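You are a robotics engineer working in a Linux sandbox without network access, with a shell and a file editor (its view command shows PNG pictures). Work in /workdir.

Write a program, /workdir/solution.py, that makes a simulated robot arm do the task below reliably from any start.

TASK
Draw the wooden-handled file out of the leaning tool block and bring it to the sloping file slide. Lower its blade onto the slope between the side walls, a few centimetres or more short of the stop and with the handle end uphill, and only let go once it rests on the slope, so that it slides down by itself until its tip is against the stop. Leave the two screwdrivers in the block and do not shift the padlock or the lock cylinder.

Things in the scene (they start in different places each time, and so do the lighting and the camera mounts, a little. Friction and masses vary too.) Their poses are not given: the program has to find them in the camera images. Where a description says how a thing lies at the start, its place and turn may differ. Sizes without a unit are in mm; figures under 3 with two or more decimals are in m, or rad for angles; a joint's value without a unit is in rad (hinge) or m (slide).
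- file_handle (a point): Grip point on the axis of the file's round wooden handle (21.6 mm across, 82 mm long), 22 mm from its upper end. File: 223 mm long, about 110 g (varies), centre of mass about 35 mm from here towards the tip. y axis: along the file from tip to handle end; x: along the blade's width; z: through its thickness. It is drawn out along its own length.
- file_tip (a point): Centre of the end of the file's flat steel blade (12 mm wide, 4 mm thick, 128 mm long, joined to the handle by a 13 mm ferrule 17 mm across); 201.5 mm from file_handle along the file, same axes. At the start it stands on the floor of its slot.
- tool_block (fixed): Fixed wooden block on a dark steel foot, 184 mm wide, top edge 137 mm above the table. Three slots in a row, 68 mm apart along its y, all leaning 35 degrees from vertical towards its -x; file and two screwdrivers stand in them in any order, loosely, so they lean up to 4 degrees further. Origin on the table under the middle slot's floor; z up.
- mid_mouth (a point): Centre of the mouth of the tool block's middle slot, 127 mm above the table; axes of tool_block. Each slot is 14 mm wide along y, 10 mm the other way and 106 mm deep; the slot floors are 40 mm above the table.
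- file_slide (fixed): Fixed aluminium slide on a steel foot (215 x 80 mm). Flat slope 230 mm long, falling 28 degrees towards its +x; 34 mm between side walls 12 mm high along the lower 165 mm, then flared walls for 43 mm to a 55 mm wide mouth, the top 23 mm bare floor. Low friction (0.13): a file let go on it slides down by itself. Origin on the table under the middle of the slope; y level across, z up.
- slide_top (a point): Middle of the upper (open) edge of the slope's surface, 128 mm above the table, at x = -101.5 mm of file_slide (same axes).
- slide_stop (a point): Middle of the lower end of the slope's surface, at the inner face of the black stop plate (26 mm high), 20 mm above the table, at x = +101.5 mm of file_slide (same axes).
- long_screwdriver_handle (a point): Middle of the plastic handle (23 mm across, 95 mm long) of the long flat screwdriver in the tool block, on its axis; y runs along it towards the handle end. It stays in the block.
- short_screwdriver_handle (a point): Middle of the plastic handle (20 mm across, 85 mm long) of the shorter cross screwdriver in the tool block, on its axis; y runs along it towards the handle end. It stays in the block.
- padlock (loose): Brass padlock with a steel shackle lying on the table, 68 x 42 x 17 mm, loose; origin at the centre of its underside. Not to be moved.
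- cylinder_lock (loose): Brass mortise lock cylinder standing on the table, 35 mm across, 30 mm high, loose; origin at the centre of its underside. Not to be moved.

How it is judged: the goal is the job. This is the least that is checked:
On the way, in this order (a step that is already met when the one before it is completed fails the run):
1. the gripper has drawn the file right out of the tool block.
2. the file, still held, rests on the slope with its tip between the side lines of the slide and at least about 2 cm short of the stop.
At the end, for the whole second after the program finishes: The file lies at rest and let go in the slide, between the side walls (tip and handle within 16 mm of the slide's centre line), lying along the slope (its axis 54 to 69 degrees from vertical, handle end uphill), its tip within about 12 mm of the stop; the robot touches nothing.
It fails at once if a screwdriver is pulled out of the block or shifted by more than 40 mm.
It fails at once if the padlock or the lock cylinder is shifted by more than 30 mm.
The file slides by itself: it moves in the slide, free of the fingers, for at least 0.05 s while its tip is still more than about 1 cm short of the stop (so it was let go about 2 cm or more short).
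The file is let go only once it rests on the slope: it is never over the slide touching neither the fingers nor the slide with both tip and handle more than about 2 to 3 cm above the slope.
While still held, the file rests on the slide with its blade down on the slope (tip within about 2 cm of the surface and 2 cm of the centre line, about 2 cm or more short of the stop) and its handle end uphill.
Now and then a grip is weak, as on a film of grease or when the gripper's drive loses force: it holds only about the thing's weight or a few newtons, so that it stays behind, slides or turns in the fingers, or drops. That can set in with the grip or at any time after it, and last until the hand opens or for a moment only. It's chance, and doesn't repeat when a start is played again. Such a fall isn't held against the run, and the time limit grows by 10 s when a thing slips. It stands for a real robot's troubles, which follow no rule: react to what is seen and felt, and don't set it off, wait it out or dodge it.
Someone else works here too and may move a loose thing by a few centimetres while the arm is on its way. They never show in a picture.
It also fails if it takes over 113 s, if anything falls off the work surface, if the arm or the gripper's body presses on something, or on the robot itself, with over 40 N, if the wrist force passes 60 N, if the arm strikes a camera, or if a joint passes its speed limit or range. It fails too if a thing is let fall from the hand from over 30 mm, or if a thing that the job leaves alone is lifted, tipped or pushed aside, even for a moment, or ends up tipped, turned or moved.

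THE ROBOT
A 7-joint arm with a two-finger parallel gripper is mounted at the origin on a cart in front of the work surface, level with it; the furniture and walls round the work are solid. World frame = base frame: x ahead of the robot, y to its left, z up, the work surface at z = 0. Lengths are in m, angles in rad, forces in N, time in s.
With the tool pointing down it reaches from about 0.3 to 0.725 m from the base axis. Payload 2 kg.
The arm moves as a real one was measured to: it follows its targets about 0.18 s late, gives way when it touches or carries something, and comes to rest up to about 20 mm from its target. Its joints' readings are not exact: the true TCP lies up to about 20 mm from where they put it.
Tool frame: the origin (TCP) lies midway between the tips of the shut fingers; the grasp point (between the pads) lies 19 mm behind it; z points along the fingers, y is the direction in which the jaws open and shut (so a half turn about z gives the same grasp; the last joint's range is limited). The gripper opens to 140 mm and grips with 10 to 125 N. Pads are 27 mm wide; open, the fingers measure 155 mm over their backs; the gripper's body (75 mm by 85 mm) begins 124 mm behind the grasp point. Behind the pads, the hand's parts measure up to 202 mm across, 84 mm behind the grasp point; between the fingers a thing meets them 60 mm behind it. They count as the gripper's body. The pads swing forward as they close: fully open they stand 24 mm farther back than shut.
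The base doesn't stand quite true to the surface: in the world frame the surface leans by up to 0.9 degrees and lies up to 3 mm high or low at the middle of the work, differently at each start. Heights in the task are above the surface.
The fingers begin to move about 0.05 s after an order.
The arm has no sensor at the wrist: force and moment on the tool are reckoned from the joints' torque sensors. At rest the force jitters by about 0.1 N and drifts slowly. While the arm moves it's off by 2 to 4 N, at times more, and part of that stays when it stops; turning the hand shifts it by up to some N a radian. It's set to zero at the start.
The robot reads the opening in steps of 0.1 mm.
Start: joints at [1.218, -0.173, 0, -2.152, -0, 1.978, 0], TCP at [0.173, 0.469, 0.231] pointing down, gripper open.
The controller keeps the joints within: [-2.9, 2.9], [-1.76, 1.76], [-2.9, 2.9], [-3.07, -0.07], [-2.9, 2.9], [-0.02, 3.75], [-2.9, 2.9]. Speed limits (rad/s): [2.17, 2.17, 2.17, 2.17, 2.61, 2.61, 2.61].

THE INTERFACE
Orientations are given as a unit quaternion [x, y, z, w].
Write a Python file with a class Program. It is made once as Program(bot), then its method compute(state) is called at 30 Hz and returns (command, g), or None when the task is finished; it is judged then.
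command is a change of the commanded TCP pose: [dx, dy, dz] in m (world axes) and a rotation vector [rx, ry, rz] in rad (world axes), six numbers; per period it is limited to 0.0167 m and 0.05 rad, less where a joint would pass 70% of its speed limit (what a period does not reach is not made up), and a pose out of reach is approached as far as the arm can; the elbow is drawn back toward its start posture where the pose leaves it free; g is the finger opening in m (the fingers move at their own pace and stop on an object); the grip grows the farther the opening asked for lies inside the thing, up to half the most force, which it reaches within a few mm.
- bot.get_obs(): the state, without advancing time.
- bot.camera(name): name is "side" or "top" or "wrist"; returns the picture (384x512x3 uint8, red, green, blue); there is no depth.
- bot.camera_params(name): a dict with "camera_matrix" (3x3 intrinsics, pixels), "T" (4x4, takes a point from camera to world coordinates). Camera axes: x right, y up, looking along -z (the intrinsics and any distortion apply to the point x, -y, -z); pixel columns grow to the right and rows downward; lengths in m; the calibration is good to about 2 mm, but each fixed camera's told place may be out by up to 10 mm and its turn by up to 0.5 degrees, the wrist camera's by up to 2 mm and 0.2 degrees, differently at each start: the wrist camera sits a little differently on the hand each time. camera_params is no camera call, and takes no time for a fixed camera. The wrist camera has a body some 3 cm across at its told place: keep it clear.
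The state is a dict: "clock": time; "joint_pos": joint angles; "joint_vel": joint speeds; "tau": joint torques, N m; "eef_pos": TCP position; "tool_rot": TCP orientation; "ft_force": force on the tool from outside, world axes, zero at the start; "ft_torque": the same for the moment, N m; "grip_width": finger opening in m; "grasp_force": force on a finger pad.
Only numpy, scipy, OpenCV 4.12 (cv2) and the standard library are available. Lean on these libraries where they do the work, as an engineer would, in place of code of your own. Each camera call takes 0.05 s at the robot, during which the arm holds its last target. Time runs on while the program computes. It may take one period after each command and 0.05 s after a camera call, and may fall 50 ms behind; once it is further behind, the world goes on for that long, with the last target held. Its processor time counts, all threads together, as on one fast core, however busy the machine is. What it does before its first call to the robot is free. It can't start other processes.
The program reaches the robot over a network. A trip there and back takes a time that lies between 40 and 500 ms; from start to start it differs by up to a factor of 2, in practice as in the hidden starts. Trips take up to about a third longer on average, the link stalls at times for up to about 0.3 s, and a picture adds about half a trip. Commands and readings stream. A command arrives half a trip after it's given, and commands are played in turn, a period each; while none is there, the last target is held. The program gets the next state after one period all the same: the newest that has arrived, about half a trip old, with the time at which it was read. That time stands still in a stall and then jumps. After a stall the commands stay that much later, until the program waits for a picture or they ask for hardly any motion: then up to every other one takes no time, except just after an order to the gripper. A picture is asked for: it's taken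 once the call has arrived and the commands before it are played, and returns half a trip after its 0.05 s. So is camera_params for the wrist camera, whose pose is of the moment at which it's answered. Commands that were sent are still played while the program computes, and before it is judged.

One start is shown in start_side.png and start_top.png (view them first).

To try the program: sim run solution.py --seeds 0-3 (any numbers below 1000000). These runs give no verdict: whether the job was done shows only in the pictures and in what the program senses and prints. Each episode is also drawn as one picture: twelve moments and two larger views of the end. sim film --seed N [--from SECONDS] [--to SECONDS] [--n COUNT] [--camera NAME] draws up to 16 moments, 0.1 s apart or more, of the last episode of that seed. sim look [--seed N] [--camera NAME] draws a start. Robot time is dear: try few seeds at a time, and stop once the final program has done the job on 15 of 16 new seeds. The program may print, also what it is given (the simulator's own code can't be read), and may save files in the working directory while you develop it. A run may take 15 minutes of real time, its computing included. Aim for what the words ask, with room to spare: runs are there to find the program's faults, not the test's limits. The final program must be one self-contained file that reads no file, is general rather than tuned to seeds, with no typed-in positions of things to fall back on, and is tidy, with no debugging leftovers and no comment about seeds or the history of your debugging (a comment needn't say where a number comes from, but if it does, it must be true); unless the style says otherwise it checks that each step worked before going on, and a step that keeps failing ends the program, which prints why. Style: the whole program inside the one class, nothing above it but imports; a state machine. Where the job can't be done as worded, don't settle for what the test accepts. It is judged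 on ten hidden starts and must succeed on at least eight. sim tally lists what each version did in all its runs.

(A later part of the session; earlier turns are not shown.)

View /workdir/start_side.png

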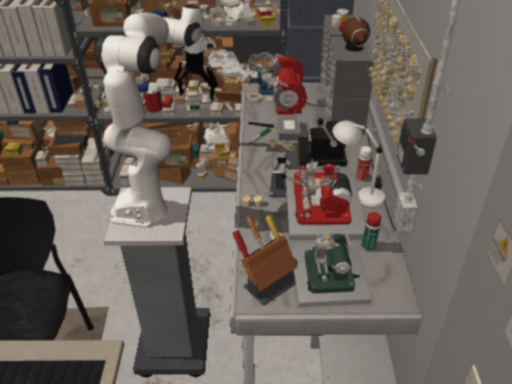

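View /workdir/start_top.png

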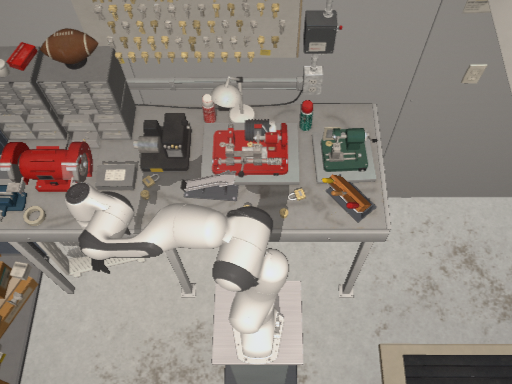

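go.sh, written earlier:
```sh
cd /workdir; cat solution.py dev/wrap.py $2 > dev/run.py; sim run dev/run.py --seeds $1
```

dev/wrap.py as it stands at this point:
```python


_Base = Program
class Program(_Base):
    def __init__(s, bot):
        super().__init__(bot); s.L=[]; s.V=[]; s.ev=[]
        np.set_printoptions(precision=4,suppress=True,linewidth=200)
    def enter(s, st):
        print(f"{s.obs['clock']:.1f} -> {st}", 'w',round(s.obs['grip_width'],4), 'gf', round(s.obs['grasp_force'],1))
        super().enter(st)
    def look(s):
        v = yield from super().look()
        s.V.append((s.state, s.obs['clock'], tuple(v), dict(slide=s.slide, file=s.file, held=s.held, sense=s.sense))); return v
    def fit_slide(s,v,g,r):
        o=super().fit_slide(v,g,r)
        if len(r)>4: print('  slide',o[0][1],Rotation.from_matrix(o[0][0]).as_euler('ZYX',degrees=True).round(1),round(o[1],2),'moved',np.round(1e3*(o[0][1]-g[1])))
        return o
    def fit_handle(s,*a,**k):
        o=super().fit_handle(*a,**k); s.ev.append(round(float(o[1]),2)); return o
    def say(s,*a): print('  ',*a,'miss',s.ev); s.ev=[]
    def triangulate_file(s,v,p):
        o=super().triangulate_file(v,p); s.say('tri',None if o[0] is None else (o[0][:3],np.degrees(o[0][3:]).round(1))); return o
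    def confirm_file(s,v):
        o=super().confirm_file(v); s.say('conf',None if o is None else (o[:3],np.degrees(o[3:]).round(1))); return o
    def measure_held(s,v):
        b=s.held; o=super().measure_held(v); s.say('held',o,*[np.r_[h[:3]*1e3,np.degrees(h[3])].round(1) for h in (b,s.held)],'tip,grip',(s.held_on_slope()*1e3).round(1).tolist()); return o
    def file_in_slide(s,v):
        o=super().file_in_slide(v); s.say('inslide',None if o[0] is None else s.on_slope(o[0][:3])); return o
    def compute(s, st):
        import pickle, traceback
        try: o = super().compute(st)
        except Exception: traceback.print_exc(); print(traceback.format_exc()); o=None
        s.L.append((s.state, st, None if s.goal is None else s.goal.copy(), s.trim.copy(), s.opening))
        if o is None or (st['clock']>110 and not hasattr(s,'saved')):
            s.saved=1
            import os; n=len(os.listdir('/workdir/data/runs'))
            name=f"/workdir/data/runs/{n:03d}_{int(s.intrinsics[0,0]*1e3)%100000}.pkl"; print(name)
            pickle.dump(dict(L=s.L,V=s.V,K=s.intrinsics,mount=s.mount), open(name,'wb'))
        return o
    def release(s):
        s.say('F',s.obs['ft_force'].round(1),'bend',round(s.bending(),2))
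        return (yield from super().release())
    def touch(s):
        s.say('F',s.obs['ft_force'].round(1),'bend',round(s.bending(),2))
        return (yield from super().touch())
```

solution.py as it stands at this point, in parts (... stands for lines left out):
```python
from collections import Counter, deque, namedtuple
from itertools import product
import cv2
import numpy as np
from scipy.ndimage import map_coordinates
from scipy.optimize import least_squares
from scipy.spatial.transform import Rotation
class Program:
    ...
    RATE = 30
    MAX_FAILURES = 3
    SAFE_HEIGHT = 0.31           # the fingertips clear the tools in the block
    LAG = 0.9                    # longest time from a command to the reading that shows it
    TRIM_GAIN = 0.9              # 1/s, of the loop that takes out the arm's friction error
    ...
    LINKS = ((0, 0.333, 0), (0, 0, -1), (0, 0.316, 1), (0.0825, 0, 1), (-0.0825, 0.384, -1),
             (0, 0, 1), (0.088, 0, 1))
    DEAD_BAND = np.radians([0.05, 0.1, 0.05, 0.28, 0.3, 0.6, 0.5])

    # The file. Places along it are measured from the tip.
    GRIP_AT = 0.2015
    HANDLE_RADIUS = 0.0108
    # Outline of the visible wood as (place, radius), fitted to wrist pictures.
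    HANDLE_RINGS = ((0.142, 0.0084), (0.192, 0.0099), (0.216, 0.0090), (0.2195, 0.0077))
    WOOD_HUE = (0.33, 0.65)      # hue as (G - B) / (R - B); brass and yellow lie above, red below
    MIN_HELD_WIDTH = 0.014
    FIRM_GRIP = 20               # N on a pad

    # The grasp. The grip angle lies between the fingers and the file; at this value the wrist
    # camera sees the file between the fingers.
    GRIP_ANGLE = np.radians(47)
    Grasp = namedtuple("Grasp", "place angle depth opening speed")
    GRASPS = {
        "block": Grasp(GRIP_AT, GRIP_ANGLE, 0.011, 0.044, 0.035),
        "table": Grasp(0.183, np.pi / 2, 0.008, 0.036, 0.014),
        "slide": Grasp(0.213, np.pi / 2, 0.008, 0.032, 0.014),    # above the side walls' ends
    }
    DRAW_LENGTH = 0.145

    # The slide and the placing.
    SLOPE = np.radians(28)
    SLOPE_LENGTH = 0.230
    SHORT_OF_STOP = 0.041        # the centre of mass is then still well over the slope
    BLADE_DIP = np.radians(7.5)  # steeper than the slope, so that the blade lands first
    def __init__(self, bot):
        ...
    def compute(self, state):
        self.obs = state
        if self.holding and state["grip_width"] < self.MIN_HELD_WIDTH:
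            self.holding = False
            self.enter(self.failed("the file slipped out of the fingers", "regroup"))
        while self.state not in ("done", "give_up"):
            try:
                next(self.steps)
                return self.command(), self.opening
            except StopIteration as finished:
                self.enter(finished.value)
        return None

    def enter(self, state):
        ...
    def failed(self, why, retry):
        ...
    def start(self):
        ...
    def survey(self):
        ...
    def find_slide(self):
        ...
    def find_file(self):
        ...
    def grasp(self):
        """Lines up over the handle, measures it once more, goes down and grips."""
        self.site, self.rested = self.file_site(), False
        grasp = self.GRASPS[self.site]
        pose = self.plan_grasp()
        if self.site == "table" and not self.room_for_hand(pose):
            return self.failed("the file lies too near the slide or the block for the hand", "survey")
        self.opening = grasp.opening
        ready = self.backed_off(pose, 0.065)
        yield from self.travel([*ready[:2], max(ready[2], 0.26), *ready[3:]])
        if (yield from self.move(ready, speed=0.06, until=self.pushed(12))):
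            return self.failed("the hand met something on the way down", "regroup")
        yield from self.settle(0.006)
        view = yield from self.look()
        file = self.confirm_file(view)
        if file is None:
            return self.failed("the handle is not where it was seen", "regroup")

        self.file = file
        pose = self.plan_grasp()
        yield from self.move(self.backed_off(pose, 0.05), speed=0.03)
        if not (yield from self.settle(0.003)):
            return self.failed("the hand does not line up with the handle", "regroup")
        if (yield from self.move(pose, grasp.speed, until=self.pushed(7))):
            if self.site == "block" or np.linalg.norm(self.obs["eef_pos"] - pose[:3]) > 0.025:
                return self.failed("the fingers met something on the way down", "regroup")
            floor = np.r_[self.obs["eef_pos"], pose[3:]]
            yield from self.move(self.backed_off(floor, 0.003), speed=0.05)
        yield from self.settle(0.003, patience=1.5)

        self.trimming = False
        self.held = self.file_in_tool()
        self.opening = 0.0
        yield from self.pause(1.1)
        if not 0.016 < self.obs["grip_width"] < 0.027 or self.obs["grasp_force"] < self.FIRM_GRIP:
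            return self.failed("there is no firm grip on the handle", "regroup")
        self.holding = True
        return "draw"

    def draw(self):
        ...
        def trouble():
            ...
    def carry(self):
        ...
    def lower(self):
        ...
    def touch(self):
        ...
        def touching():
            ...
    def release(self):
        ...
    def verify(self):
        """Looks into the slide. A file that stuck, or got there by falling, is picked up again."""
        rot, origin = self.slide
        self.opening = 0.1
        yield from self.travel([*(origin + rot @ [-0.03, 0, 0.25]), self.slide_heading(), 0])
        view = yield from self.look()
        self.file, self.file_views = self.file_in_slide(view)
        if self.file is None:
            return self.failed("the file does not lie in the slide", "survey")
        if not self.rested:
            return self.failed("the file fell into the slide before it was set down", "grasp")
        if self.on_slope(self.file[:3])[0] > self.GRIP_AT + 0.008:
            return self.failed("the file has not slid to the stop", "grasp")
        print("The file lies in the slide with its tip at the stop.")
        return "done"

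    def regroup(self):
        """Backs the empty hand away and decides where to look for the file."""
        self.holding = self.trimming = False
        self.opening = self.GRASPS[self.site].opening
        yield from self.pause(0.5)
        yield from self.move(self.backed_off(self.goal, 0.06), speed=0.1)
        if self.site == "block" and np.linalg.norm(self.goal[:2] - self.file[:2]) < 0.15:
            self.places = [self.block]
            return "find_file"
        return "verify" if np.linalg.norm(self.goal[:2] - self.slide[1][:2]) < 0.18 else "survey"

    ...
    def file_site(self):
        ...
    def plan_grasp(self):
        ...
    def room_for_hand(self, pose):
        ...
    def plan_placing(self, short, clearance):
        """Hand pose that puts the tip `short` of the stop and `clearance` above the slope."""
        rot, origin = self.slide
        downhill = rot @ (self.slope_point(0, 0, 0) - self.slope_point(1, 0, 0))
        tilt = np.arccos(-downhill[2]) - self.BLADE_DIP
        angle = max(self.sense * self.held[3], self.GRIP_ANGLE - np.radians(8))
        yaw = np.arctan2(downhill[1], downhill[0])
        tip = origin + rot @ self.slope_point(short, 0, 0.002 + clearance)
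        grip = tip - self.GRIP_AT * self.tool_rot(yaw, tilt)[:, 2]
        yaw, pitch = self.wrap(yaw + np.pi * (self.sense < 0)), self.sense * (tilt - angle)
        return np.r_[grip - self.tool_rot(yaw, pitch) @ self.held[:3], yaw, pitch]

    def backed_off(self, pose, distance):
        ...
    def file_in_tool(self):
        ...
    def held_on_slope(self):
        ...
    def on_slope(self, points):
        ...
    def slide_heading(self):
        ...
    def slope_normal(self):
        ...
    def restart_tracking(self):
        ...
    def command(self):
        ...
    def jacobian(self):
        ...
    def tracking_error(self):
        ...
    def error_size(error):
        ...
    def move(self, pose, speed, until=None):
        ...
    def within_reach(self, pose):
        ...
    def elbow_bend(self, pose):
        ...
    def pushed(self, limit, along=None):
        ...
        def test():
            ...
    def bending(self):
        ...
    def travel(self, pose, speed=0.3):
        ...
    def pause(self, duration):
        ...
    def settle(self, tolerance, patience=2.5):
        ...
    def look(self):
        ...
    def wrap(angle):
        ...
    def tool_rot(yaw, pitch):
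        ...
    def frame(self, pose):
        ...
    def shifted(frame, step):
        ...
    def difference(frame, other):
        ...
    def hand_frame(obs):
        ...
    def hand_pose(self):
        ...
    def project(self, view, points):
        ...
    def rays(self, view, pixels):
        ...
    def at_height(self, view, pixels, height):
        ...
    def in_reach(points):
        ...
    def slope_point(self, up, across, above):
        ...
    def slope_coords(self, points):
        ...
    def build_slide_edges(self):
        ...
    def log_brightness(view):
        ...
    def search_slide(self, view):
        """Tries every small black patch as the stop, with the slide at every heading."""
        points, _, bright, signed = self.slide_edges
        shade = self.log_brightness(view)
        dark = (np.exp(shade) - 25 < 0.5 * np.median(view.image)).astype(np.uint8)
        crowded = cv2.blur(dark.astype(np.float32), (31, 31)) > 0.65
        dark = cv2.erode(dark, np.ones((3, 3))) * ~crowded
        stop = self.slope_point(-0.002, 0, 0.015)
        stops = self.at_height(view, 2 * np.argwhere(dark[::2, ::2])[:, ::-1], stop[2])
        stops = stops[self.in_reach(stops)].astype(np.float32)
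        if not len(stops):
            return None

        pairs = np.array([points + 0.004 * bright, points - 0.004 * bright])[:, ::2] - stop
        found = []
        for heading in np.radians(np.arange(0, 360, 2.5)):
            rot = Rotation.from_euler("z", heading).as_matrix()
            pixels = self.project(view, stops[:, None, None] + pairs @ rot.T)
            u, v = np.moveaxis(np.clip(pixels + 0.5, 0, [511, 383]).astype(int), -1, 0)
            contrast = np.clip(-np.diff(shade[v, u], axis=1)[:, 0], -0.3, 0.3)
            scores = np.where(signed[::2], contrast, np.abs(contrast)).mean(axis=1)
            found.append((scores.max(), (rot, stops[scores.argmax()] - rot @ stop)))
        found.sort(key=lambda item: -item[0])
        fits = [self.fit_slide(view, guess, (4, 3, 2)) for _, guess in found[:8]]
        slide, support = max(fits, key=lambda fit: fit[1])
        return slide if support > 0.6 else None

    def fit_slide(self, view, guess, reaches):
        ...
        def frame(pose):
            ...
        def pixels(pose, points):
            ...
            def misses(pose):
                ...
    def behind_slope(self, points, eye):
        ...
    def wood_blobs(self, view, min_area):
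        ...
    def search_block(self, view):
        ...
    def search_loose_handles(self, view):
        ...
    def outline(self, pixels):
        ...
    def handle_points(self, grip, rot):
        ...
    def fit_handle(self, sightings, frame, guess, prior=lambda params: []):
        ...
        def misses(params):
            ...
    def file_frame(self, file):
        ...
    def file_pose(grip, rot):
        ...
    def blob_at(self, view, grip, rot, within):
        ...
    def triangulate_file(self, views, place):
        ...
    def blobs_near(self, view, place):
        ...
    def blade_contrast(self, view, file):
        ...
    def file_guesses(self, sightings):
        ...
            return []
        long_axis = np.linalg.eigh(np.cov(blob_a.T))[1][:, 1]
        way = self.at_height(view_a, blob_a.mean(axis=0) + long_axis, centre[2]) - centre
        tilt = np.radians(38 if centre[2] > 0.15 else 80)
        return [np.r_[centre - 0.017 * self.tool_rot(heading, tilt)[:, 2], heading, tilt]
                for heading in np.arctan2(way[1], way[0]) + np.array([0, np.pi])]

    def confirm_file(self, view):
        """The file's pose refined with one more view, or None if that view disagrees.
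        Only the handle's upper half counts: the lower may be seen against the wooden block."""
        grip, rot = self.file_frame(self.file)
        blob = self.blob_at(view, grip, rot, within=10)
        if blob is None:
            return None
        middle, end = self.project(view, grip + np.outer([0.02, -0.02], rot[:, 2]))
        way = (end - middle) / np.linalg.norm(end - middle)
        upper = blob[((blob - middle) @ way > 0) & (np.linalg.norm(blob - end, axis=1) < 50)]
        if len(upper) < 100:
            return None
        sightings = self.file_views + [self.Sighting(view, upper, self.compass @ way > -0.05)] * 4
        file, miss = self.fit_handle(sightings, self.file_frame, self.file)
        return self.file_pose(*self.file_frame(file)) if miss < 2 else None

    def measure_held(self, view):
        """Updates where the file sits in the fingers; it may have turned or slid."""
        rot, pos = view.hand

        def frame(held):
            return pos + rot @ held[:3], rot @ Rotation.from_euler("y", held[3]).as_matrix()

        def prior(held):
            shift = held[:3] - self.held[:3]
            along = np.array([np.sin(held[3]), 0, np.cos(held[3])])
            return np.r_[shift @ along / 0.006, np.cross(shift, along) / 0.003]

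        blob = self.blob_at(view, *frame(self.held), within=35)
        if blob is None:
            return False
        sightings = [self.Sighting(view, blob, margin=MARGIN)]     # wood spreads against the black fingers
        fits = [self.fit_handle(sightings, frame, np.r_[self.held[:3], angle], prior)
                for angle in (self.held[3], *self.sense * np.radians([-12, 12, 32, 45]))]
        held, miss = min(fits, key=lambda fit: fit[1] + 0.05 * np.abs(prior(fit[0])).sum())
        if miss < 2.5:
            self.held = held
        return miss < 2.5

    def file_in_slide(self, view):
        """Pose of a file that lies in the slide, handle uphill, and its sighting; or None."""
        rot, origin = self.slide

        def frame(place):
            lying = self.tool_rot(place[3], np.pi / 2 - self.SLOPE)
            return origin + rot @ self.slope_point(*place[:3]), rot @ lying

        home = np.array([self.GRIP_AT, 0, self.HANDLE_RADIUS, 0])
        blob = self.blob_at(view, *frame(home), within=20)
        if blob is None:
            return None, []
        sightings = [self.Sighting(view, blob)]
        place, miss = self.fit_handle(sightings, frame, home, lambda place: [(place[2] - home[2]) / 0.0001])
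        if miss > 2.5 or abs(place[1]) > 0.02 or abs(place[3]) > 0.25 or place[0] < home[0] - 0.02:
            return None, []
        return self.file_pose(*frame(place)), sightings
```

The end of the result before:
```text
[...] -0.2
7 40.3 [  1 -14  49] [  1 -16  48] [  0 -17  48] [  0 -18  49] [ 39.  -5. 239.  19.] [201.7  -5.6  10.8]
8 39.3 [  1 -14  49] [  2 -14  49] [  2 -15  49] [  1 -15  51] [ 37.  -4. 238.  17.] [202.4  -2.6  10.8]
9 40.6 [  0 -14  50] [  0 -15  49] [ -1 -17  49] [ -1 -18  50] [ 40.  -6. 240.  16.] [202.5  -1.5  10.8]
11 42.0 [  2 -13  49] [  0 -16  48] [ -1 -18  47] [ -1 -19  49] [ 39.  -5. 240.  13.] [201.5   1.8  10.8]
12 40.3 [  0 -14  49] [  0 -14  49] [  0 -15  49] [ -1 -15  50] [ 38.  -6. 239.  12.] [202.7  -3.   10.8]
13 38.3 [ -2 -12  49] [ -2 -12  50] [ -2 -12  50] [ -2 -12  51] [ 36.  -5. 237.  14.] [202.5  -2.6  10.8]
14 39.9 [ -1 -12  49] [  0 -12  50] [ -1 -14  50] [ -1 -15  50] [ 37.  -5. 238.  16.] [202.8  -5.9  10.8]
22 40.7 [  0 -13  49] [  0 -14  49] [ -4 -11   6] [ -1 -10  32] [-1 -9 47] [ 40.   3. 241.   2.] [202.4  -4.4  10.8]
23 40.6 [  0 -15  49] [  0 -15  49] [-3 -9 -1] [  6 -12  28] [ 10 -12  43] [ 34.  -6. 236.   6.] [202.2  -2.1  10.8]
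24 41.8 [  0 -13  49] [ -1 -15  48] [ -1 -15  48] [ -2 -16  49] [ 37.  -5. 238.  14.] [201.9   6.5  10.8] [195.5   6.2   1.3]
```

```bash
cd /workdir; python3 - <<'E'
s=open('solution.py').read()
def rep(a,b,n=1):
    global s
    assert s.count(a)>=1,a
    s=s.replace(a,b)
def cut(a,b,new):
    global s
    i=s.index(a);j=s.index(b,i);s=s[:i]+new+s[j:]
rep("margin=MARGIN","margin=0")
rep("Grasp(0.213,","Grasp(0.218,");rep("0.016 < self.obs","0.015 < self.obs");rep("MIN_HELD_WIDTH = 0.014","MIN_HELD_WIDTH = 0.0135")
cut("    def confirm_file","    def measure_held",'''    def confirm_file(self, view):
        """The file's pose refined with a close view, or None if that view disagrees."""
        if self.site == "slide":
            return self.file_in_slide(view)
        grip, rot = self.file_frame(self.file)
        blob = self.blob_at(view, grip, rot, within=10)
        if blob is None:
            return None
        close = self.Sighting(view, blob)
        if self.site == "block":     # the handle's lower half may be seen against the wooden block
            middle, end = self.project(view, grip + np.outer([0.02, -0.02], rot[:, 2]))
            way = (end - middle) / np.linalg.norm(end - middle)
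            upper = blob[((blob - middle) @ way > 0) & (np.linalg.norm(blob - end, axis=1) < 50)]
            if len(upper) < 100:
                return None
            close = self.Sighting(view, upper, self.compass @ way > -0.05)
        file, miss = self.fit_handle(self.file_views + [close] * 4, self.file_frame, self.file)
        return self.file_pose(*self.file_frame(file)) if miss < 2 else None

''')
rep("self.file, self.file_views = self.file_in_slide(view)","self.file = self.file_in_slide(view)")
rep("handle uphill, and its sighting; or None","handle uphill, or None")
i=s.index("    def file_in_slide");t=s[i:].replace("return None, []","return None").replace("frame(place)), sightings","frame(place))");s=s[:i]+t
rep('''        if self.site == "block" and np.linalg.norm(self.goal[:2] - self.file[:2]) < 0.15:''','''        if self.site == "block" and np.linalg.norm(self.goal[:2] - self.block[:2]) < 0.24:''')
open('solution.py','w').write(s)
w=open('dev/wrap.py').read()
w=w.replace("None if o[0] is None else s.on_slope(o[0][:3])","None if o is None else s.on_slope(o[:3])")
open('dev/wrap.py','w').write(w)
E
python3 -c "
from dev.show import *
d,P=load(7);A=np.zeros((3,3));B=np.zeros(3)
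d,P=load(0)
for i,uv in ((1,(708-512,48)),(6,(1217-1024,545-384)),(7,(1722-1536,569-384)),(8,(207,859-768)),(5,(709-512,488-384))):
  v=P.View(*d['V'][i][2]);r=P.rays(v,uv);r/=np.linalg.norm(r);M=np.eye(3)-np.outer(r,r);A+=M;B+=M@v.pos
K=np.linalg.solve(A,B);print(K)
for n in (0,1,2,3,7,8,9,13,14):
  d,P=load(n);v=P.View(*d['V'][0][2]);P.slide=d['V'][2][3]['slide'] if n not in(1,2) else P.search_slide(v);print(n,P.on_slope(K)*1e3)
"
cat > dev/stay.py <<'E'

_W = Program
class Program(_W):
    """development only: the first grip is slack while drawing; at far slides the readings hide it, as grease would"""
    def compute(s, st):
        slack = s.state=='draw' and not s.failures and not getattr(s,'over',0)
        if s.state=='regroup': s.over=1
        if slack and s.slide[1][0]>0.5 and st['grip_width']>0.0184 and st['grasp_force']>0.2:
            st=dict(st,grasp_force=60.,grip_width=0.0188)
        o = super().compute(st)
        if slack and o is not None and s.state=='draw':
            s.n=getattr(s,'n',0)+1
            return o[0], (0.02152 if s.n<30 or st['grasp_force']>0.2 else 0)
        return o
E
bash dev/go.sh 4,7 dev/stay.py; sim tally
```

```text
[0.5413 0.0549 0.1367]
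0 [258.253  -50.3779 -28.7117]
1 [256.1402 -41.675   -9.7432]
2 [250.0338 -11.9339  -6.679 ]
3 [299.6512 -30.2017 -41.6661]
7 [ 306.9557 -127.2508  -54.0176]
8 [269.6972 -24.7655 -21.5793]
9 [287.7437  20.9383 -39.1934]
13 [308.0119 -22.5706 -48.7763]
14 [268.5754  33.1391 -21.9983]
seed 4: ran (63.73 s, 0.47 s of it while the program computed)
  peaks (forces smoothed over 0.04 s; joint_speed as a share of its limit): {'wrist_N': 2.25, 'joint_speed': 0.38}
  printed:
    0.3 -> survey w 0.1399 gf 0.0
    6.3 -> find_slide w 0.1399 gf 0.0
      slide [0.5487 0.1836 0.0099] [81.1  1.  -0.8] 0.9 moved [-3.  9.  4.]
    11.0 -> find_file w 0.1399 gf 0.0
       tri (array([ 0.424 , -0.3119,  0.2018]), array([-39.7,  42. ])) miss [0.4, 0.37]
    19.6 -> grasp w 0.1399 gf 0.0
       conf (array([ 0.4251, -0.313 ,  0.2053]), array([-39.6,  39.9])) miss [0.45]
    31.4 -> draw w 0.0186 gf 60.9
    35.0 -> carry w 0.0215 gf 0.0
    'carry' failed: the file slipped out of the fingers. Going to 'regroup'.
    35.3 -> regroup w 0.0095 gf 0.0
    36.7 -> find_file w 0.044 gf 0.0
       tri None miss []
    'find_file' failed: the file is not in sight. Going to 'survey'.
    42.5 -> survey w 0.044 gf 0.0
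    46.5 -> find_file w 0.1399 gf 0.0
       tri None miss []
    'find_file' failed: the file is not in sight. Going to 'survey'.
    52.3 -> survey w 0.1399 gf 0.0
    56.3 -> find_file w 0.1399 gf 0.0
       tri None miss []
    Giving up, 'find_file' keeps failing: the file is not in sight.
    62.1 -> give_up w 0.1399 gf 0.0
    /workdir/data/runs/025_79252.pkl
seed 7: ran (75.45 s, 0.58 s of it while the program computed)
  peaks (forces smoothed over 0.04 s; joint_speed as a share of its limit): {'wrist_N': 2.73, 'joint_speed': 0.39}
  printed:
    0.3 -> survey w 0.1399 gf 0.0
    6.1 -> find_slide w 0.1399 gf 0.0
      slide [0.4714 0.2757 0.0168] [75.3 -0.4 -1.7] 0.92 moved [-5. 12.  7.]
    10.7 -> find_file w 0.1399 gf 0.0
       tri (array([ 0.3747, -0.3063,  0.1969]), array([-50. ,  42.4])) miss [0.33, 0.33]
    19.1 -> grasp w 0.1399 gf 0.0
       conf (array([ 0.376 , -0.3069,  0.1999]), array([-50.5,  40.5])) miss [0.38]
    29.0 -> draw w 0.0184 gf 60.9
    'draw' failed: the file does not come along with the hand. Going to 'regroup'.
    31.6 -> regroup w 0.0215 gf 0.9
    33.0 -> find_file w 0.044 gf 0.0
       tri (array([ 0.3754, -0.3069,  0.1989]), array([-50.1,  41.2])) miss [0.24, 0.28]
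    38.5 -> grasp w 0.044 gf 0.0
       conf (array([ 0.3757, -0.3074,  0.1998]), array([-49.8,  40.5])) miss [0.27]
    48.0 -> draw w 0.0184 gf 60.9
    51.5 -> carry w 0.0184 gf 61.0
       held True [ -0.1   0.  -11.6  47.2] [ -1.3  -0.2 -12.4  46.1] tip,grip [[105.1, 9.3, 209.5], [304.5, 7.0, 237.9]] miss [0.27, 1.84, 1.84, 0.27, 0.27]
    58.1 -> lower w 0.0184 gf 60.9
       held True [ -1.3  -0.2 -12.4  46.1] [ -1.7  -0.2 -12.3  46.5] tip,grip [[42.4, 4.9, 17.7], [242.4, 4.2, 42.3]] miss [0.27, 1.84, 1.84, 0.27, 0.27]
    63.0 -> touch w 0.0184 gf 60.9
       F [ 1.  -1.1 -1.8] bend -0.42 miss []
       held True [ -1.7  -0.2 -12.3  46.5] [ -1.6  -0.2 -11.9  47.4] tip,grip [[38.3, -4.2, -3.4], [238.5, -4.3, 19.0]] miss [0.31, 1.88, 1.88, 0.31, 0.31]
    69.3 -> release w 0.0184 gf 60.9
       F [-1.4 -0.4  1.5] bend 0.49 miss []
    71.0 -> verify w 0.045 gf 0.0
       inslide [ 0.2019 -0.0065  0.0108] miss [0.15]
    The file lies in the slide with its tip at the stop.
    73.8 -> done w 0.1001 gf 0.0
    /workdir/data/runs/026_79252.pkl
seed 4 drawn, picture: /workdir/pics/film_30_4.png
seed 7 drawn, picture: /workdir/pics/film_30_7.png
2 run
version 1, dev/p0.py: 1 runs, on seeds 0; peak wrist force 0 N, highest fall 0 mm, largest shift of a thing to be left alone 0 mm
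version 2, dev/p1.py: 1 runs, on seeds 0; peak wrist force 2 N, highest fall 0 mm, largest shift of a thing to be left alone 0 mm
version 3, dev/run.py: 1 runs, on seeds 0; peak wrist force 3 N, highest fall 2 mm, largest shift of a thing to be left alone 0 mm
version 4, dev/run.py: 6 runs, on seeds 1-6; peak wrist force 6 N, highest fall 2 mm, largest shift of a thing to be left alone 0 mm
version 5, dev/run.py: 8 runs, on seeds 7-14; peak wrist force 37 N, highest fall 6 mm, largest shift of a thing to be left alone 0 mm
version 6, dev/run.py: 4 runs, on seeds 10-13; peak wrist force 58 N, highest fall 787 mm, largest shift of a thing to be left alone 11 mm
version 7, dev/run.py: 2 runs, on seeds 10,13; peak wrist force 3 N, highest fall 20 mm, largest shift of a thing to be left alone 0 mm
version 8, dev/run.py: 2 runs, on seeds 10,13; peak wrist force 5 N, highest fall 15 mm, largest shift of a thing to be left alone 0 mm
version 9, dev/run.py: 2 runs, on seeds 11,14; peak wrist force 8 N, highest fall 3 mm, largest shift of a thing to be left alone 0 mm
version 10, dev/run.py: 1 runs, on seeds 12; peak wrist force 10 N, highest fall 7 mm, largest shift of a thing to be left alone 0 mm
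version 11, dev/run.py: 2 runs, on seeds 4,7; peak wrist force 3 N, highest fall 1320 mm, largest shift of a thing to be left alone 0 mm
The program as it stands hasn't run.
```

```bash
cd /workdir; sim film --seed 4 --from 31.5 --to 35.3 --n 16 --camera wrist; cp pics/$(ls -t pics | head -1) m.png
```

View /workdir/m.png

```text
picture: /workdir/pics/part_2_4.png
```

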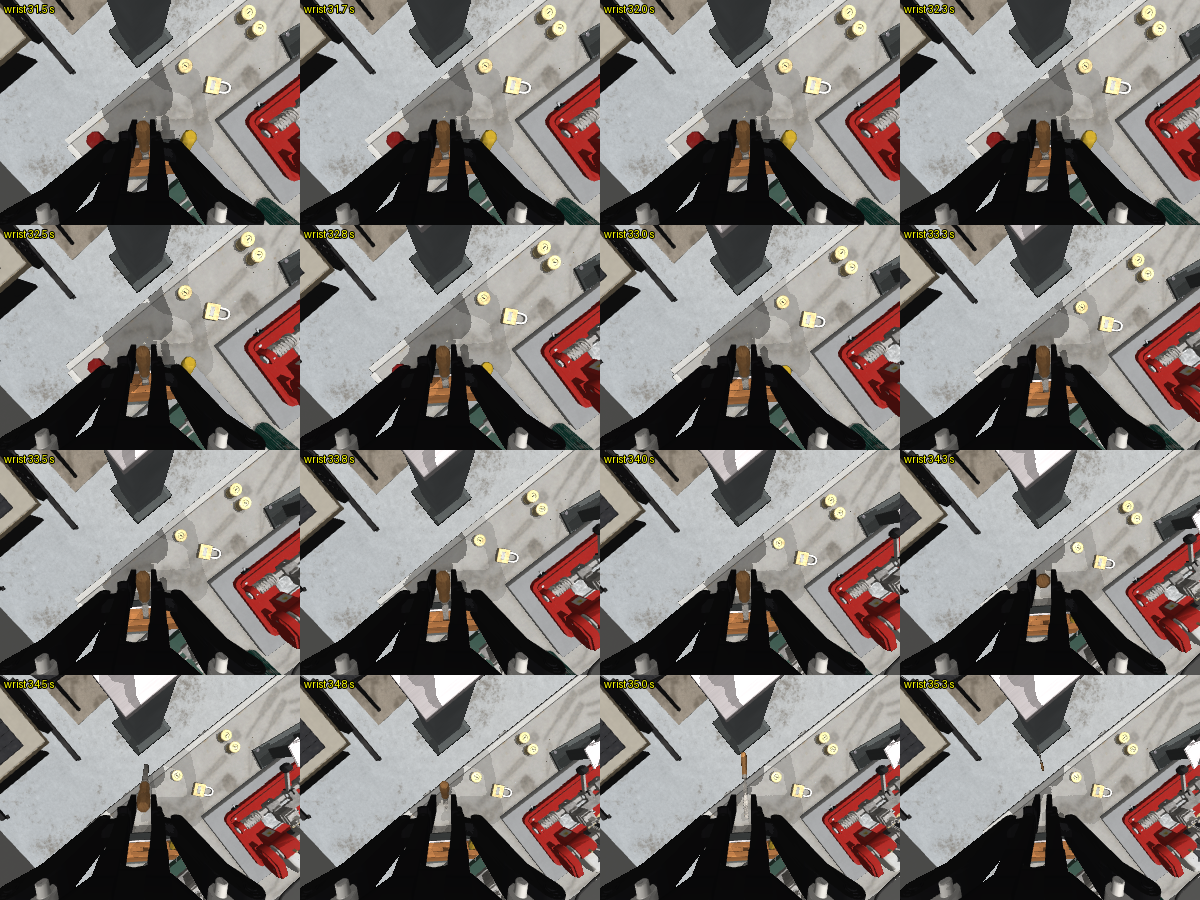

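```bash
cd /workdir; python3 - <<'E'
s=open('solution.py').read()
def rep(a,b,n=1):
    global s
    assert s.count(a)>=1,a
    s=s.replace(a,b)
rep('''        tilt = np.arccos(-downhill[2]) - self.BLADE_DIP
''','''        dip = self.BLADE_DIP + np.radians(1.5) * self.failures["touch"]     # a retry keeps the hand higher
        tilt = np.arccos(-downhill[2]) - dip
''')
open('solution.py','w').write(s)
E
sed -i "s/^WHERE,DELAY=.*/WHERE,DELAY='carry',[2.2,2.5]/" dev/drop.py; bash dev/go.sh 4,8,9 dev/drop.py
```

```text
seed 4: ran (76.91 s, 0.56 s of it while the program computed)
  peaks (forces smoothed over 0.04 s; joint_speed as a share of its limit): {'wrist_N': 2.68, 'joint_speed': 0.39}
  printed:
    0.3 -> survey w 0.1399 gf 0.0
    6.3 -> find_slide w 0.1399 gf 0.0
      slide [0.5487 0.1837 0.0099] [81.1  0.9 -0.8] 0.9 moved [-3.  9.  4.]
    11.1 -> find_file w 0.1399 gf 0.0
       tri (array([ 0.4241, -0.3119,  0.2017]), array([-39.8,  42. ])) miss [0.4, ('b', 0.01, -39), ('b', 0.01, -39), 0.38]
    19.6 -> grasp w 0.1399 gf 0.0
       conf (array([ 0.4251, -0.313 ,  0.2052]), array([-39.7,  39.8])) miss [0.45]
    31.5 -> draw w 0.0186 gf 60.9
    35.1 -> carry w 0.0186 gf 61.1
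      DROP at 37.5583 2.5
    'carry' failed: the file slipped out of the fingers. Going to 'regroup'.
    38.8 -> regroup w 0.0058 gf 0.0
    40.2 -> verify w 0.044 gf 0.0
       inslide None miss []
    'verify' failed: the file does not lie in the slide. Going to 'survey'.
    44.0 -> survey w 0.1001 gf 0.0
    48.9 -> find_file w 0.1399 gf 0.0
       tri None miss []
    'find_file' failed: the file is not in sight. Going to 'survey'.
    55.5 -> survey w 0.1399 gf 0.0
    59.5 -> find_file w 0.1399 gf 0.0
       tri None miss []
    'find_file' failed: the file is not in sight. Going to 'survey'.
    65.3 -> survey w 0.1399 gf 0.0
    69.4 -> find_file w 0.1399 gf 0.0
       tri None miss []
    Giving up, 'find_file' keeps failing: the file is not in sight.
    75.3 -> give_up w 0.1399 gf 0.0
    /workdir/data/runs/027_79252.pkl
seed 8: ran (93.67 s, 0.57 s of it while the program computed)
  peaks (forces smoothed over 0.04 s; joint_speed as a share of its limit): {'wrist_N': 7.37, 'joint_speed': 0.42}
  printed:
    0.3 -> survey w 0.1399 gf 0.0
    6.4 -> find_slide w 0.1399 gf 0.0
      slide [0.5448 0.2248 0.0118] [96.5  1.4 -0.8] 0.88 moved [-4.  6. 12.]
    11.5 -> find_file w 0.1399 gf 0.0
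       tri (array([ 0.4371, -0.2179,  0.1934]), array([-40.3,  45.5])) miss [1.0, ('b', 0.01, -40), ('b', 0.01, -40), 0.99]
    20.3 -> grasp w 0.1399 gf 0.0
       conf (array([ 0.4396, -0.2202,  0.2006]), array([-40.7,  40.4])) miss [0.9]
    31.7 -> draw w 0.0186 gf 60.8
    35.3 -> carry w 0.0185 gf 60.9
      DROP at 37.508300000000006 2.2
    'carry' failed: the file slipped out of the fingers. Going to 'regroup'.
    38.5 -> regroup w 0.012 gf 0.0
    39.8 -> survey w 0.044 gf 0.0
    43.2 -> find_file w 0.1399 gf 0.0
       tri (array([ 0.4516, -0.0456,  0.0131]), array([ 27.1, 107.1])) miss [0.28, ('b', 0.06, 27), ('b', 0.14, 27), 0.28, ('b', 0.0, -152), ('b', 0.01, -152)]
    48.3 -> grasp w 0.1399 gf 0.0
       conf (array([ 0.4482, -0.0385,  0.0233]), array([ 27.6, 106.3])) miss [1.14]
    65.2 -> draw w 0.0174 gf 61.9
    67.3 -> carry w 0.0172 gf 61.3
       held True [-18.7   0.   -7.9  90.1] [-18.6   0.1  -7.2  47.9] tip,grip [[199.2, -7.8, 84.7], [327.6, -5.7, 239.9]] miss [1.51, 1.51, 1.51, 0.31, 0.31]
    73.1 -> lower w 0.017 gf 61.5
       held True [-18.6   0.1  -7.2  47.9] [-19.1   0.2  -7.9  48.3] tip,grip [[42.0, 2.5, 24.7], [242.1, 2.3, 48.3]] miss [0.22, 1.65, 1.65, 0.22, 0.22]
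    79.0 -> touch w 0.017 gf 61.7
       F [ 0.7  0.9 -2.2] bend -0.33 miss []
       held True [-19.1   0.2  -7.9  48.3] [-19.9  -0.1  -8.   52.4] tip,grip [[39.4, -0.7, -2.6], [240.5, -0.7, 8.7]] miss [0.33, 1.42, 1.42, 0.33, 0.33]
    87.5 -> release w 0.017 gf 61.7
       F [ 2.1  1.9 -0.3] bend 0.34 miss []
    89.3 -> verify w 0.045 gf 0.0
       inslide [ 0.2028 -0.0036  0.0108] miss [0.18]
    The file lies in the slide with its tip at the stop.
    92.0 -> done w 0.1001 gf 0.0
    /workdir/data/runs/028_79252.pkl
seed 9: stopped at 113.01 s: out of time (113.01 s, 0.39 s of it while the program computed)
  peaks (forces smoothed over 0.04 s; joint_speed as a share of its limit): {'wrist_N': 12.74, 'joint_speed': 0.39}
  printed:
    0.3 -> survey w 0.1399 gf 0.0
    6.2 -> find_slide w 0.1399 gf 0.0
      slide [0.5471 0.2005 0.0078] [78.3  1.3 -0.4] 0.88 moved [-4.  6.  7.]
    10.7 -> find_file w 0.1399 gf 0.0
       tri (array([ 0.4231, -0.3089,  0.2014]), array([-36.8,  41. ])) miss [0.28, ('b', 0.02, -36), ('b', 0.02, -36), 0.31]
    19.1 -> grasp w 0.1399 gf 0.0
       conf (array([ 0.424 , -0.31  ,  0.2047]), array([-36.1,  39.1])) miss [0.38]
    28.7 -> draw w 0.0184 gf 61.0
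    32.3 -> carry w 0.0182 gf 61.0
      DROP at 34.8167 2.5
    'carry' failed: the file slipped out of the fingers. Going to 'regroup'.
    35.9 -> regroup w 0.0079 gf 0.0
    37.3 -> verify w 0.044 gf 0.0
       inslide None miss []
    'verify' failed: the file does not lie in the slide. Going to 'survey'.
    41.0 -> survey w 0.1001 gf 0.0
    45.9 -> find_file w 0.1399 gf 0.0
       tri (array([ 0.4098, -0.0573,  0.0047]), array([81.2, 88.9])) miss [0.33, ('b', 0.0, -98), ('b', 0.0, -98), 0.35, ('b', 0.27, 81), ('b', 0.23, 81), 5.94, 5.96]
    52.1 -> grasp w 0.1399 gf 0.0
       conf (array([ 0.408 , -0.0534,  0.0299]), array([80.6, 81.3])) miss [0.73]
    'grasp' failed: there is no firm grip on the handle. Going to 'regroup'.
    70.2 -> regroup w 0.0 gf 0.0
    71.6 -> survey w 0.036 gf 0.0
    77.0 -> find_file w 0.1399 gf 0.0
       tri (array([ 0.4098, -0.0571,  0.0034]), array([80.8, 90.6])) miss [0.31, ('b', 0.0, -99), ('b', 0.0, -99), 0.32, ('b', 0.24, 80), ('b', 0.24, 80)]
    82.2 -> grasp w 0.1399 gf 0.0
       conf (array([ 0.4077, -0.0534,  0.027 ]), array([80.8, 82.8])) miss [0.67]
    'grasp' failed: there is no firm grip on the handle. Going to 'regroup'.
    99.5 -> regroup w 0.0 gf 0.0
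    100.9 -> survey w 0.036 gf 0.0
    106.2 -> find_file w 0.1399 gf 0.0
    /workdir/data/runs/029_79252.pkl
       tri (array([ 0.4097, -0.0569,  0.0053]), array([80.5, 91.4])) miss [0.44, ('b', 0.0, -99), ('b', 0.0, -99), 0.41, ('b', 0.26, 80), ('b', 0.22, 80)]
    112.3 -> grasp w 0.1399 gf 0.0
seed 4 drawn, picture: /workdir/pics/film_33_4.png
seed 8 drawn, picture: /workdir/pics/film_33_8.png
seed 9 drawn, picture: /workdir/pics/film_33_9.png
3 run
```

```bash
cd /workdir; python3 -c "
from dev.show import *
ims=[]
for n,idx in ((27,(6,7,9,3)),(28,(2,3,8,9)),(29,(6,7,8,9))):
  d,P=load(n);V=d['V']
  for i in idx:
    s,t,v,k=V[i];v=P.View(*v);im=v.image[...,::-1].copy()
    for b in P.wood_blobs(v,80): cv2.polylines(im,[cv2.convexHull(b.astype(np.int32))],True,(0,255,0),1)
    cv2.putText(im,f'{n} {s} {t:.1f}',(5,20),0,.6,(0,255,255),2);ims.append(im)
  if n>27:
    s,t,v,k=V[idx[2 if n==28 else 3]];v=P.View(*v);f=k['file'];b=P.blob_at(v,*P.file_frame(f),10)
    print(s,P.fit_handle([P.Sighting(v,b)],P.file_frame,f,lambda q:[(q[4]-f[4])/.002]))
    for s,st,g,tr,o in d['L'][::12]:
      if s in('grasp','draw') and g[2]<.04 and st['clock']<72: print(s,round(st['clock'],1),(g[:3]*1e3).round(),((st['eef_pos'])*1e3).round(1),st['ft_force'].round(1),st['grip_width'],round(st['grasp_force']))
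cv2.imwrite('m.png',np.vstack([np.hstack(ims[i:i+4]) for i in range(0,len(ims),4)]))
"
```

View /workdir/m.png

```text
grasp (array([ 0.4486, -0.0379,  0.0221,  0.4828,  1.8694]), np.float64(0.1801551206342883))
grasp 61.7 [461. -32.  38.] [456.4 -35.6  48.5] [-1.5  1.8 -1.9] 0.036018 0
grasp 62.1 [463. -31.  33.] [459.9 -33.4  45.1] [-2.5  1.5 -1.7] 0.036018 0
grasp 62.5 [464. -30.  27.] [461.9 -31.6  40.1] [-1.7  2.  -1.6] 0.036018 0
grasp 62.9 [466. -29.  22.] [463.6 -30.4  34.5] [-0.7  1.7 -2.1] 0.036018 0
grasp 63.3 [466. -29.  21.] [464.8 -29.6  29.1] [-1.   2.3  0.3] 0.036018 0
grasp 63.7 [466. -29.  21.] [465.9 -28.9  23.3] [-0.3  2.3 -0.3] 0.036018 0
grasp 64.1 [466. -29.  21.] [465.3 -27.7  20.7] [-0.6  2.   0. ] 0.036018 0
grasp 64.5 [466. -29.  21.] [464.  -26.7  18.8] [-0.6  1.6  0.1] 0.036018 0
grasp 64.9 [466. -29.  21.] [464.4 -26.7  18.5] [0.1 2.2 1.1] 0.017388 62
draw 65.3 [466. -29.  24.] [464.5 -26.7  18.5] [0.1 2.1 1.1] 0.017388 62
grasp (array([ 0.4085, -0.0518,  0.0188,  1.411 ,  1.5515]), np.float64(0.2446328348637496))
grasp 66.5 [411. -34.  36.] [411.5 -35.2  49.1] [-0.  -0.5 -0.4] 0.036018 0
grasp 66.9 [411. -35.  31.] [413.2 -34.7  44.3] [ 0.4 -2.  -1.5] 0.036018 0
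grasp 67.3 [411. -36.  25.] [413.7 -34.4  38.3] [-0.4 -0.6 -1. ] 0.036018 0
grasp 67.7 [411. -36.  20.] [414.5 -34.2  34.5] [-0.8  0.4  2. ] 0.036018 2
grasp 68.1 [411. -36.  21.] [416.7 -34.   34. ] [-1.5  1.6  5.4] 0.036018 4
grasp 68.5 [416. -34.  35.] [418.4 -34.5  33.6] [-1.8  1.9  9.2] 0.036018 6
grasp 68.9 [416. -33.  37.] [418.7 -34.   33.6] [-0.9  0.6  7.8] 0.036018 5
grasp 69.3 [416. -33.  37.] [419.4 -33.2  34. ] [ 0.  -0.6 -0.8] 0.036018 1
grasp 69.7 [416. -33.  37.] [418.4 -33.7  34. ] [ 0.1 -0.4 -1.5] 0.036018 1
grasp 70.1 [416. -33.  37.] [418.  -33.9  34.9] [ 0.3 -1.3 -2.9] 0.0 0
```

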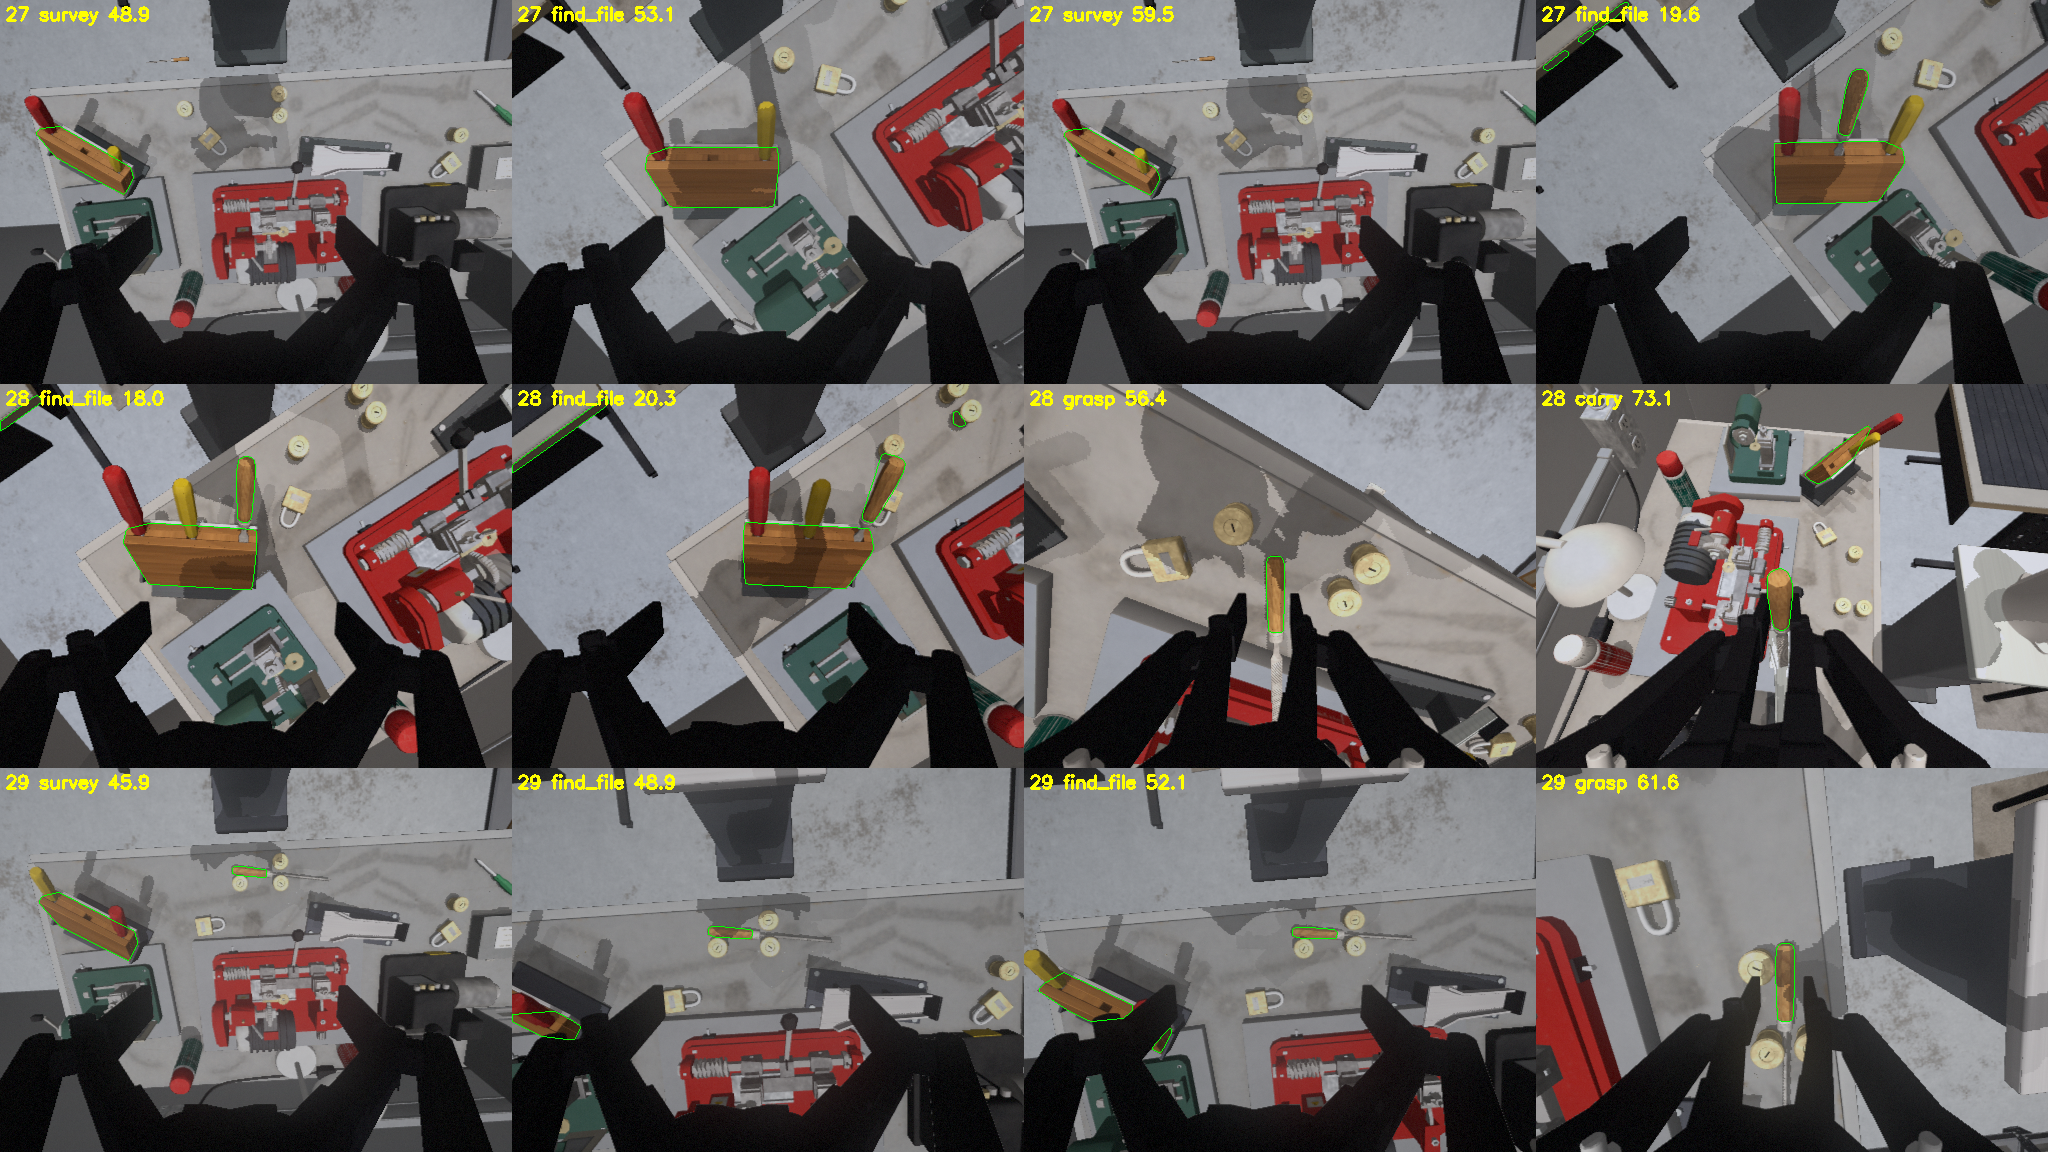

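```bash
cd /workdir; python3 -c "
from dev.show import *
def feat(v):
  image = cv2.GaussianBlur(v.image.astype(np.float32), (0, 0), 0.7) + 1
  sample = image[::4, ::4].reshape(-1, 3)
  grey = sample[(sample.min(axis=1) > 40) & (np.ptp(sample, axis=1) < 0.2 * sample.max(axis=1))]
  r,g,b = cv2.split(image / np.median(grey / grey[:, 1:2], axis=0));return (r-b)/r,(g-b)/np.maximum(r-b,1),r-b
for n in (0,3,4,5,6,7,8,9,10,11,12,13,14,27):
  d,P=load(n);o=[];H=[];S=[];BH=[];BS=[]
  for s,t,v,k in d['V'][2:4]:
    v=P.View(*v);sat,hue,c=feat(v);f=d['V'][4][3]['file']
    b=P.blob_at(v,*P.file_frame(f),10);m=np.zeros((384,512),np.uint8);m[b[:,1],b[:,0]]=1;e=cv2.erode(m,np.ones((5,5)))>0
    H+=list(hue[e]);S+=list(sat[e]);br=(sat>.2)&(sat<.6)&(hue>.55)&(hue<.85)&(c>10)&(cv2.dilate(m,np.ones((5,5)))==0);br[200:]=0;br[:,:150]=0;br=cv2.erode(br.astype(np.uint8),np.ones((3,3)))>0
    BH+=list(hue[br]);BS+=list(sat[br])
  q=lambda x:np.percentile(x,[1,50,99]).round(2)
  print(n,'wood hue',q(H),'sat',q(S),'brass hue',q(BH),'sat',q(BS))
d,P=load(28);v=P.View(*d['V'][3][2]);sat,hue,c=feat(v);f=lambda x:cv2.resize(x[40:160,300:420],None,fx=5,fy=5,interpolation=0);j=lambda x:cv2.applyColorMap(np.clip(x*255,0,255).astype(np.uint8),cv2.COLORMAP_JET)
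cv2.imwrite('m.png',np.hstack([f(v.image[...,::-1]),f(j(sat/.8)),f(j((hue-.3)/.6))]))
"
```

View /workdir/m.png

```text
0 wood hue [0.48 0.51 0.53] sat [0.53 0.55 0.57] brass hue [0.68 0.71 0.77] sat [0.26 0.29 0.34]
3 wood hue [0.48 0.51 0.54] sat [0.52 0.56 0.59] brass hue [0.67 0.72 0.79] sat [0.25 0.3  0.36]
4 wood hue [0.5  0.52 0.55] sat [0.51 0.54 0.56] brass hue [0.68 0.72 0.78] sat [0.23 0.28 0.33]
5 wood hue [0.49 0.52 0.54] sat [0.55 0.57 0.6 ] brass hue [0.67 0.72 0.79] sat [0.27 0.34 0.38]
6 wood hue [0.48 0.52 0.55] sat [0.54 0.57 0.62] brass hue [0.66 0.69 0.79] sat [0.22 0.36 0.4 ]
7 wood hue [0.49 0.52 0.54] sat [0.54 0.56 0.59] brass hue [0.67 0.72 0.81] sat [0.26 0.32 0.37]
8 wood hue [0.44 0.48 0.52] sat [0.37 0.46 0.52] brass hue [0.67 0.73 0.81] sat [0.25 0.33 0.59]
9 wood hue [0.47 0.5  0.53] sat [0.57 0.6  0.63] brass hue [0.62 0.68 0.8 ] sat [0.22 0.37 0.43]
10 wood hue [0.48 0.52 0.54] sat [0.54 0.56 0.59] brass hue [0.68 0.72 0.78] sat [0.26 0.31 0.35]
11 wood hue [0.51 0.53 0.55] sat [0.52 0.54 0.56] brass hue [0.69 0.73 0.82] sat [0.24 0.28 0.34]
12 wood hue [0.49 0.52 0.54] sat [0.52 0.55 0.57] brass hue [0.67 0.73 0.79] sat [0.25 0.29 0.35]
13 wood hue [0.47 0.5  0.53] sat [0.44 0.48 0.53] brass hue [0.68 0.72 0.79] sat [0.23 0.28 0.32]
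14 wood hue [0.46 0.49 0.52] sat [0.41 0.49 0.52] brass hue [0.65 0.7  0.78] sat [0.25 0.29 0.58]
27 wood hue [0.46 0.5  0.55] sat [0.49 0.53 0.56] brass hue [0.64 0.72 0.81] sat [0.25 0.29 0.5 ]
```

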